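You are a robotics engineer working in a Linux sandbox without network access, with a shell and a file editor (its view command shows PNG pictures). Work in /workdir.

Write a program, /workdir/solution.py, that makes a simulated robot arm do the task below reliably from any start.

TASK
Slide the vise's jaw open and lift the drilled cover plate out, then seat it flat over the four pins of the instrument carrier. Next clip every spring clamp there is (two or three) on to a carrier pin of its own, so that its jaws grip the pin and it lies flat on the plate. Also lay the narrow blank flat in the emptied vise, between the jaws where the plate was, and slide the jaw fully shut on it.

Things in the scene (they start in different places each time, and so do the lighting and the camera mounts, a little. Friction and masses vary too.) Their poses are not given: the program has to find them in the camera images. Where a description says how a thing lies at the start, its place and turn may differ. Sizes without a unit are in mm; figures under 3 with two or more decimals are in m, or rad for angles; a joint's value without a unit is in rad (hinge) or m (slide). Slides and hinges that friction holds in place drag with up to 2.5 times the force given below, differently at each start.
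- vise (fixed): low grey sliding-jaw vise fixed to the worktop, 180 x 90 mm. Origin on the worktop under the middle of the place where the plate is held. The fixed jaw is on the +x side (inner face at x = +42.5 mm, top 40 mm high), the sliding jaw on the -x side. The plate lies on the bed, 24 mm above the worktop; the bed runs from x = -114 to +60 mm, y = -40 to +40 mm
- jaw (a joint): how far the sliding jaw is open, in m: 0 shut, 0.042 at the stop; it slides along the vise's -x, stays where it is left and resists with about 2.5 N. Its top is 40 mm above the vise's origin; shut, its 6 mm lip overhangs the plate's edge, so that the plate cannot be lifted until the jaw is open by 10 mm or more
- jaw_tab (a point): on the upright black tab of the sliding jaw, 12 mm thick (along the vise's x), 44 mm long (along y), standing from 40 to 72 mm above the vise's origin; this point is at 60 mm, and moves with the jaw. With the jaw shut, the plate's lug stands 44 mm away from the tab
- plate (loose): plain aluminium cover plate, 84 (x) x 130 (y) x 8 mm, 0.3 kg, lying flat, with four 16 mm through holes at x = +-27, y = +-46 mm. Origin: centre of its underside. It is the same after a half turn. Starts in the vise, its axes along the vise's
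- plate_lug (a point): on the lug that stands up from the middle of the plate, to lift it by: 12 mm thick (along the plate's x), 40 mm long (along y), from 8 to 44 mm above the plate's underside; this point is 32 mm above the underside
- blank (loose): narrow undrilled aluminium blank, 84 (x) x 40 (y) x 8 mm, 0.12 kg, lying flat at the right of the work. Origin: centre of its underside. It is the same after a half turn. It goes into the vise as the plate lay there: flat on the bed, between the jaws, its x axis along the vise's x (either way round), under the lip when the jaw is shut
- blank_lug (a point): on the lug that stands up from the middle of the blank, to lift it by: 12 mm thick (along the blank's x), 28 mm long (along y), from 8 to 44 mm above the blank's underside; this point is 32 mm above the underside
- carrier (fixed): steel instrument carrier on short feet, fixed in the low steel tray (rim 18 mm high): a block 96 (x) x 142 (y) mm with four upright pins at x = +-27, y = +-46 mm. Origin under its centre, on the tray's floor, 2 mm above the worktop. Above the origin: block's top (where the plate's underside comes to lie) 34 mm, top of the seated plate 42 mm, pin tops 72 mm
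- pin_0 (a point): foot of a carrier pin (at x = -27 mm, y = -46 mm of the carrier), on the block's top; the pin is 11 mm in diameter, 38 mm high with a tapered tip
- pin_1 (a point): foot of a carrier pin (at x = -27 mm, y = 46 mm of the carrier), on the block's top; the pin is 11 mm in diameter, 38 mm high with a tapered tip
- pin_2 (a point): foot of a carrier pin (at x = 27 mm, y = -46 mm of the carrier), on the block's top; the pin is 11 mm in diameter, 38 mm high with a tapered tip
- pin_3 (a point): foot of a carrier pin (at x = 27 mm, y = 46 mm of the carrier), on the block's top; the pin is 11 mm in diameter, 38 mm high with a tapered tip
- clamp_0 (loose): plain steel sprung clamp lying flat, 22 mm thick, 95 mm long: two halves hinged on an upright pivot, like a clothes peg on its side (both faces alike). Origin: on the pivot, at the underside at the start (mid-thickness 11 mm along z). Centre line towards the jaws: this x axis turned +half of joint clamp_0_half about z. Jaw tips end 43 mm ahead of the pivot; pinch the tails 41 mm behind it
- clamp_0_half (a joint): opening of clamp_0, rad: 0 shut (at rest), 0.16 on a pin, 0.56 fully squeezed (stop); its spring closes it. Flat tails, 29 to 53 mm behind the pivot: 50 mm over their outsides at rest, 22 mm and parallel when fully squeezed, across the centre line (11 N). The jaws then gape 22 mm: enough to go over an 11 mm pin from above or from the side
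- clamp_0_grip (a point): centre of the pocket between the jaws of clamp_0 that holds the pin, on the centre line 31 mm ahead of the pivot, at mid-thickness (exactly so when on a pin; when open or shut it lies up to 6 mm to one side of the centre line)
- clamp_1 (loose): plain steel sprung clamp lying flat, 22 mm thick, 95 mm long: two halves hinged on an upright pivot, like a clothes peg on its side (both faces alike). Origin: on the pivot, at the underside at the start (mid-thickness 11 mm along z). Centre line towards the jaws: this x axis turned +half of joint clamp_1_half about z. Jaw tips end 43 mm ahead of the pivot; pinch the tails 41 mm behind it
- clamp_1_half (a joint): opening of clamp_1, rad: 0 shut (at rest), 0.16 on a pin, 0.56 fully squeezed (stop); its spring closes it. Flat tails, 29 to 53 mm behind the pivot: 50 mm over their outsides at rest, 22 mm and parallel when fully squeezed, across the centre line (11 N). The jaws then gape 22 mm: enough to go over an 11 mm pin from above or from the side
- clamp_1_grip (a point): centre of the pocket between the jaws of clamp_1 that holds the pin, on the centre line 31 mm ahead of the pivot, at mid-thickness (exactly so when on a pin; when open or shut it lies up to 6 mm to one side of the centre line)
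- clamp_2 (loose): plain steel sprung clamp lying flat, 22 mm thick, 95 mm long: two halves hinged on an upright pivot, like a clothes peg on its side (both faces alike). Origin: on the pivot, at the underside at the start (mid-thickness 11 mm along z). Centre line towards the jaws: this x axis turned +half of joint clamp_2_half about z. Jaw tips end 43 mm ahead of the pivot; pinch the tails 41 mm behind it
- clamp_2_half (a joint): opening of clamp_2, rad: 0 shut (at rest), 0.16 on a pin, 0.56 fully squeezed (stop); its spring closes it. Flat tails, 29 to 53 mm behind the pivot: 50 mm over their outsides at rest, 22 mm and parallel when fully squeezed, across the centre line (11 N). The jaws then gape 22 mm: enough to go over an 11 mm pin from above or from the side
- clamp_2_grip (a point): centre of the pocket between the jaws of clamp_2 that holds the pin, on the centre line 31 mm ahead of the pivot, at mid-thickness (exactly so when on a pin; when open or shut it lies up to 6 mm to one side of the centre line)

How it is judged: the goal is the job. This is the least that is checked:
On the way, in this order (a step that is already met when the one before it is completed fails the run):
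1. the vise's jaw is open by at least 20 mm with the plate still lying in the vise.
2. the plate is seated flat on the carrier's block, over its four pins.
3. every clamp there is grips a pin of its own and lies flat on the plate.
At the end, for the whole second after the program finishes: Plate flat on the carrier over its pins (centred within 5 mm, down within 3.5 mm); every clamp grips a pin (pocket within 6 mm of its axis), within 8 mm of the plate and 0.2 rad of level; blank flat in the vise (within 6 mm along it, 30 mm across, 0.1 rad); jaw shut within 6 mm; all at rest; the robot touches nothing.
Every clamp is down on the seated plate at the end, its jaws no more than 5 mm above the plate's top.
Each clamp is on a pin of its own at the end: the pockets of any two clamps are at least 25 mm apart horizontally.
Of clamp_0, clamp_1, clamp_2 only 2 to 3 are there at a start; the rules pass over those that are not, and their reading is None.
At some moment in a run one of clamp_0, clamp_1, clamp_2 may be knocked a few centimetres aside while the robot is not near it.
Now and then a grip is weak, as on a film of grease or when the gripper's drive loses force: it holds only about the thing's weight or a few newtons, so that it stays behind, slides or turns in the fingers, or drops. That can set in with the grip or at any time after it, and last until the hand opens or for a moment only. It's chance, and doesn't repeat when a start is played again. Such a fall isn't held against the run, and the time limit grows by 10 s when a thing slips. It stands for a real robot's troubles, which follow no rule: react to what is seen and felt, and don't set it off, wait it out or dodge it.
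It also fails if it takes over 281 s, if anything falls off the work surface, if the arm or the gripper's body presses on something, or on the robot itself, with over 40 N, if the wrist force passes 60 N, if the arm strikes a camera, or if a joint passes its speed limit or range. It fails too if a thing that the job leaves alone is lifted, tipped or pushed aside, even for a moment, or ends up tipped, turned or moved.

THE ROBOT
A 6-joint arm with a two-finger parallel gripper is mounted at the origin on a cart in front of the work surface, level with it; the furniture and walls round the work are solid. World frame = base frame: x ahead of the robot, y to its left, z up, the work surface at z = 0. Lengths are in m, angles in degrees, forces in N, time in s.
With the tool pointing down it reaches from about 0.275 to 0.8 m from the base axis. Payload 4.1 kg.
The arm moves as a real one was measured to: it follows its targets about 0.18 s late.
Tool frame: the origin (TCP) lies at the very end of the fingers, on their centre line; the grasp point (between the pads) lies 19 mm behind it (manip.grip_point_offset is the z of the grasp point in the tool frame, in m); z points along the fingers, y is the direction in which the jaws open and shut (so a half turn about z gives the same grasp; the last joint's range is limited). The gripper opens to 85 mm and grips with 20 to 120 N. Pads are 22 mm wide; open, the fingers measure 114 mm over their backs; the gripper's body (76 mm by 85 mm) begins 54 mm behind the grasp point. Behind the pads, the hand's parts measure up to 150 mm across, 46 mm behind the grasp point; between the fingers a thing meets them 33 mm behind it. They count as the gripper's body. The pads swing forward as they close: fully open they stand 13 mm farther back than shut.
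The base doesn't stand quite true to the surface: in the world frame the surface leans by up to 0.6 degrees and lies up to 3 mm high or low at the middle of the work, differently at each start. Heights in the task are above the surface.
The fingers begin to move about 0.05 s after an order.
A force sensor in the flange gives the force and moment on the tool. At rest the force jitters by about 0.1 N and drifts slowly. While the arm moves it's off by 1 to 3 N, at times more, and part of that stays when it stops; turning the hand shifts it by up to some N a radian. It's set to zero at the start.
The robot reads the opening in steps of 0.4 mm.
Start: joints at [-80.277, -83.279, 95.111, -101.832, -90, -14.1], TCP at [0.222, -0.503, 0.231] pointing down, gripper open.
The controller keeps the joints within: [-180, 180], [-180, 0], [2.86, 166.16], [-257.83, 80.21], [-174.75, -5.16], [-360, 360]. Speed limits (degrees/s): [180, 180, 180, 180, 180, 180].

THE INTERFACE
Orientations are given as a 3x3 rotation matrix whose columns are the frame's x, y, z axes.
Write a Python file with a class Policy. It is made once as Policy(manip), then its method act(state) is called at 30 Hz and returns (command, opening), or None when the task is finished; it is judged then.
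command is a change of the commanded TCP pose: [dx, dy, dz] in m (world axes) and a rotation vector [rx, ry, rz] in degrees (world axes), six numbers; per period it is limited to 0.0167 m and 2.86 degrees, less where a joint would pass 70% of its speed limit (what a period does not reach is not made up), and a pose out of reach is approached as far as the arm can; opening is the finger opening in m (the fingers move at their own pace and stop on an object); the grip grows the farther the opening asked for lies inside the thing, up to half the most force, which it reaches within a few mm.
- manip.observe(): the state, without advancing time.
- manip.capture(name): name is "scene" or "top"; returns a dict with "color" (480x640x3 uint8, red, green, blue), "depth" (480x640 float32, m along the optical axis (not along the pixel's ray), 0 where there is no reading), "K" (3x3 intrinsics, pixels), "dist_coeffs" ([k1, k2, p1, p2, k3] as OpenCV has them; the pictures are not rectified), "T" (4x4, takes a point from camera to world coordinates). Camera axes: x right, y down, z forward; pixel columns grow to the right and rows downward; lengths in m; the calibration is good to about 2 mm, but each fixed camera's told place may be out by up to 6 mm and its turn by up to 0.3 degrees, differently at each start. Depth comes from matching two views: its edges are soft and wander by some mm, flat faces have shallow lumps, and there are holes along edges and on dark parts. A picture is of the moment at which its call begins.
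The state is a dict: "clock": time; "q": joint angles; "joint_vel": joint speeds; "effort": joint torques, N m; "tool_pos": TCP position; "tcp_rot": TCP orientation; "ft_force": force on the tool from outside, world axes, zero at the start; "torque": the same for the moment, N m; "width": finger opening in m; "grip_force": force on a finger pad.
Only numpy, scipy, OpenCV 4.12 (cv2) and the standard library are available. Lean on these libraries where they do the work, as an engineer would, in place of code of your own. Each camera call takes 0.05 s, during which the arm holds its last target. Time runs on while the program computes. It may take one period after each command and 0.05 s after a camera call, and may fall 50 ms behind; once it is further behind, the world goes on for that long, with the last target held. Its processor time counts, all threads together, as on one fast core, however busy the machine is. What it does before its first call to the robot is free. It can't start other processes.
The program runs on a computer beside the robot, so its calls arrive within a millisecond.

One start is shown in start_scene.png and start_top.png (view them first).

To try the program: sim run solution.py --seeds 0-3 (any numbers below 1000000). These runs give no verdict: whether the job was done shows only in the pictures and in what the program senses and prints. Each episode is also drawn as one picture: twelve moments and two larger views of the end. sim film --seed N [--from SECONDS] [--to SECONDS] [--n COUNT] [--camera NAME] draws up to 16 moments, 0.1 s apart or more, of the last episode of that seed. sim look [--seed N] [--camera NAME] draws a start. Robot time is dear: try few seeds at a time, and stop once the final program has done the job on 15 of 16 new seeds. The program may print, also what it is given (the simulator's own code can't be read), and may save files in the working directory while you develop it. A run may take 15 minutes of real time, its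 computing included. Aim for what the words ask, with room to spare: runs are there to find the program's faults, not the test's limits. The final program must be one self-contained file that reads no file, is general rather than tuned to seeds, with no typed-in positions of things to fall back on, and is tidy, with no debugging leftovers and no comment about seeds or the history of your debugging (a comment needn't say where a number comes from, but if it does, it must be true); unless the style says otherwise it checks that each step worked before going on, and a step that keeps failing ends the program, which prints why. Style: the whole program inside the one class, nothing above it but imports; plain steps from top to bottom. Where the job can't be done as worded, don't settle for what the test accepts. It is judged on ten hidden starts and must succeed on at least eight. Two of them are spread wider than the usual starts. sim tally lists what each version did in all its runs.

```bash
cd /workdir; ls -la; sim --help; sim run --help; sim film --help; sim look --help; nproc; python3 -c "import cv2,scipy,numpy;print(cv2.__version__,scipy.__version__,numpy.__version__)"; python3 -c "import matplotlib"
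```

View /workdir/start_scene.png

View /workdir/start_top.png

```text
total 644
drwxr-xr-x  3 agent agent   4096 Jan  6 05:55 .
drwxr-xr-x 23 root  root    4096 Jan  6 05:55 ..
drwxr-xr-x  2 agent agent   4096 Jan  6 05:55 pics
-rw-r--r--  1 agent agent 324779 Jan  1  1970 start_scene.png
-rw-r--r--  1 agent agent 318081 Jan  1  1970 start_top.png
usage: sim [-h] {run,look,film,tally} ...

positional arguments:
  {run,look,film,tally}

options:
  -h, --help            show this help message and exit
usage: sim run [-h] [--seeds SEEDS] [--film] program

positional arguments:
  program

options:
  -h, --help     show this help message and exit
  --seeds SEEDS
  --film
usage: sim film [-h] [--seed SEED] [--from START] [--to STOP] [--n N]
                [--camera CAMERA]

options:
  -h, --help       show this help message and exit
  --seed SEED
  --from START
  --to STOP
  --n N
  --camera CAMERA
usage: sim look [-h] [--seed SEED] [--camera CAMERA]

options:
  -h, --help       show this help message and exit
  --seed SEED
  --camera CAMERA
4
4.12.0 1.16.1 2.3.5
Traceback (most recent call last):
  File "<string>", line 1, in <module>
    import matplotlib
ModuleNotFoundError: No module named 'matplotlib'
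```

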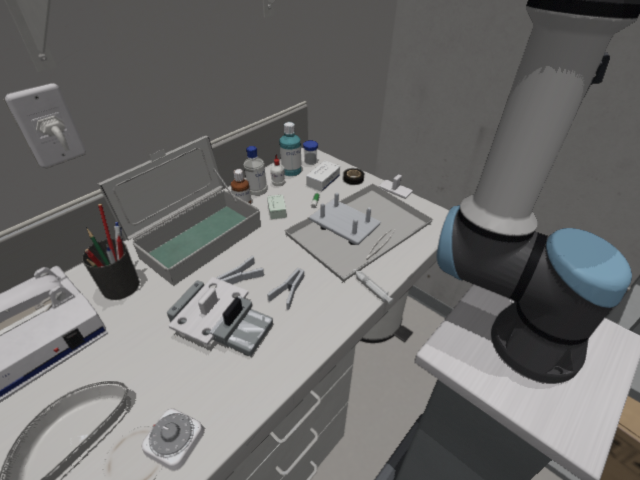

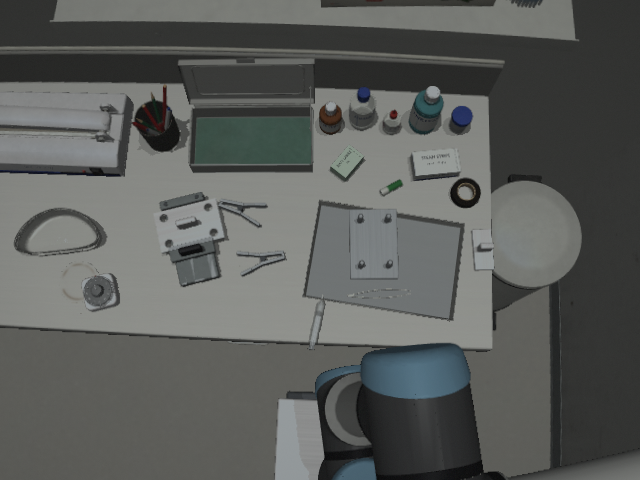

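```bash
cd /workdir; mkdir -p data; cat > grab.py <<'E'
import numpy as np, pickle, os, time
class Policy:
    def __init__(s, m):
        s.m=m
    def act(s, st):
        d={'st':st}
        for c in ('top','scene'):
            d[c]=[s.m.capture(c) for i in range(4)]
        key='%.6f'%d['top'][0]['T'][0,3]
        pickle.dump(d,open('/workdir/data/g_%s.pkl'%key,'wb'))
        print('KEY',key, s.m.grip_point_offset,[a for a in dir(s.m) if a[0]!='_'])
        print(st)
        for c in ('top','scene'): print(d[c][0]['K'],d[c][0]['dist_coeffs'],d[c][0]['T'])
        return None
E
time sim run grab.py --seeds 0-7 > grab.log; head -60 grab.log; grep -E "KEY|seed" grab.log; ls pics data
```

```text
seed 0: ran (1.7 s)
  peaks (forces smoothed over 0.04 s; joint_speed as a share of its limit): {'wrist_N': 0.02, 'joint_speed': 0.0}
  printed:
    KEY 0.172554 -0.0187 ['MotionError', 'capture', 'grip_point_offset', 'observe']
    {'clock': 0.0, 'q': array([ -80.27688749,  -83.27941552,   95.11145236, -101.83155975,
            -90.00021046,  -14.1009497 ]), 'joint_vel': array([ 0.01900404, -0.02457531, -0.05554529, -0.0146826 , -0.0710397 ,
            0.02930681]), 'effort': array([-1.02135052e-01, -2.77919600e+01, -2.27153417e+01, -2.52926312e+00,
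           -6.15106978e-03,  1.84609038e-03]), 'tool_pos': array([ 0.22215942, -0.50311273,  0.23130186]), 'tcp_rot': array([[ 4.03929512e-01, -9.14790112e-01, -5.02672837e-06],
           [-9.14790112e-01, -4.03929512e-01,  7.58682746e-06],
           [-8.97079868e-06,  1.53385790e-06, -1.00000000e+00]]), 'ft_force': array([0., 0., 0.]), 'torque': array([-4.23307307e-05, -5.95606904e-04,  3.60288810e-04]), 'grip_force': 0.0, 'width': 0.085456}
    [[680.11605873   0.         315.52569328]
     [  0.         680.11605873 248.08515615]
     [  0.           0.           1.        ]] [-0.16809085  0.          0.          0.          0.        ] [[-0.00436808 -0.97801016  0.20851152  0.17255359]
     [-0.99998036  0.00520934  0.00348564  0.1156293 ]
     [-0.0044952  -0.2084922  -0.9780137   1.35491441]
     [ 0.          0.          0.          1.        ]]
    [[398.55827579   0.         319.74979077]
     [  0.         398.55827579 240.7264778 ]
     [  0.           0.           1.        ]] [0.0134413 0.        0.        0.        0.       ] [[-0.77278408 -0.4102167   0.4842799   0.01067433]
     [-0.63423797  0.52726539 -0.56544973  0.56054251]
     [-0.02338711 -0.74411925 -0.66763731  0.62257511]
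     [ 0.          0.          0.          1.        ]]
seed 1: ran (1.7 s)
  peaks (forces smoothed over 0.04 s; joint_speed as a share of its limit): {'wrist_N': 0.02, 'joint_speed': 0.0}
  printed:
    KEY 0.183262 -0.0187 ['MotionError', 'capture', 'grip_point_offset', 'observe']
    {'clock': 0.0, 'q': array([ -80.27688749,  -83.27941552,   95.11076481, -101.83155975,
            -90.00021046,  -14.10026216]), 'joint_vel': array([ 0.01060367,  0.0251648 , -0.01661554, -0.00434729,  0.09761124,
            0.0483301 ]), 'effort': array([ 2.27905293e-01, -2.79787525e+01, -2.26851499e+01, -2.52125040e+00,
            1.35452401e-02,  4.21179126e-03]), 'tool_pos': array([ 0.22216013, -0.50311691,  0.23130766]), 'tcp_rot': array([[ 4.03918534e-01, -9.14794959e-01, -3.00008452e-06],
           [-9.14794959e-01, -4.03918534e-01, -4.24079761e-06],
           [ 2.66767054e-06,  4.45739895e-06, -1.00000000e+00]]), 'ft_force': array([0., 0., 0.]), 'torque': array([0.00690342, 0.00460202, 0.00260129]), 'grip_force': 0.0, 'width': 0.085456}
    [[680.11605873   0.         315.52569328]
     [  0.         680.11605873 248.08515615]
     [  0.           0.           1.        ]] [-0.16809085  0.          0.          0.          0.        ] [[-0.018963   -0.98411163  0.1765353   0.18326197]
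     [-0.99981237  0.01796663 -0.00724087  0.1132183 ]
     [ 0.00395408 -0.17663948 -0.98426768  1.34963597]
     [ 0.          0.          0.          1.        ]]
    [[398.55827579   0.         319.74979077]
     [  0.         398.55827579 240.7264778 ]
     [  0.           0.           1.        ]] [0.0134413 0.        0.        0.        0.       ] [[-0.73414682 -0.45507242  0.50392215  0.03188351]
     [-0.67898806  0.48994586 -0.54674334  0.58272552]
     [ 0.00191325 -0.74354701 -0.66868093  0.62292361]
     [ 0.          0.          0.          1.        ]]
seed 2: ran (1.7 s)
  peaks (forces smoothed over 0.04 s; joint_speed as a share of its limit): {'wrist_N': 0.02, 'joint_speed': 0.0}
  printed:
    KEY 0.155946 -0.0187 ['MotionError', 'capture', 'grip_point_offset', 'observe']
    {'clock': 0.0, 'q': array([ -80.27688749,  -83.27941552,   95.11076481, -101.83155975,
            -90.00021046,  -14.10026216]), 'joint_vel': array([-0.00100047, -0.02220301,  0.04463705,  0.02122697,  0.01832666,
           -0.029109  ]), 'effort': array([-1.78566244e-01, -2.77614474e+01, -2.27210252e+01, -2.53125016e+00,
           -9.20473625e-03, -3.25465780e-03]), 'tool_pos': array([ 0.22216013, -0.50311691,  0.23130766]), 'tcp_rot': array([[ 4.03918534e-01, -9.14794959e-01, -3.00008452e-06],
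           [-9.14794959e-01, -4.03918534e-01, -4.24079761e-06],
           [ 2.66767054e-06,  4.45739895e-06, -1.00000000e+00]]), 'ft_force': array([0., 0., 0.]), 'torque': array([-0.00010598,  0.00100292,  0.00075629]), 'grip_force': 0.0, 'width': 0.085456}
    [[680.11605873   0.         315.52569328]
     [  0.         680.11605873 248.08515615]
     [  0.           0.           1.        ]] [-0.16809085  0.          0.          0.          0.        ] [[-0.02445833 -0.97837847  0.20537126  0.15594627]
     [-0.99959138  0.02697408  0.00945859  0.0954087 ]
     [-0.01479378 -0.205056   -0.97863843  1.37537867]
     [ 0.          0.          0.          1.        ]]
seed 0: ran (1.7 s)
    KEY 0.172554 -0.0187 ['MotionError', 'capture', 'grip_point_offset', 'observe']
seed 1: ran (1.7 s)
    KEY 0.183262 -0.0187 ['MotionError', 'capture', 'grip_point_offset', 'observe']
seed 2: ran (1.7 s)
    KEY 0.155946 -0.0187 ['MotionError', 'capture', 'grip_point_offset', 'observe']
seed 3: ran (1.7 s)
    KEY 0.160029 -0.0187 ['MotionError', 'capture', 'grip_point_offset', 'observe']
seed 4: ran (1.7 s)
    KEY 0.182193 -0.0187 ['MotionError', 'capture', 'grip_point_offset', 'observe']
seed 5: ran (1.7 s)
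    KEY 0.148961 -0.0187 ['MotionError', 'capture', 'grip_point_offset', 'observe']
seed 6: ran (1.7 s)
    KEY 0.166303 -0.0187 ['MotionError', 'capture', 'grip_point_offset', 'observe']
seed 7: ran (1.7 s)
    KEY 0.167115 -0.0187 ['MotionError', 'capture', 'grip_point_offset', 'observe']
data:
g_0.148961.pkl
g_0.155946.pkl
g_0.160029.pkl
g_0.166303.pkl
g_0.167115.pkl
g_0.172554.pkl
g_0.182193.pkl
g_0.183262.pkl

pics:

real	1m2.707s
user	0m0.060s
sys	0m0.034s
```

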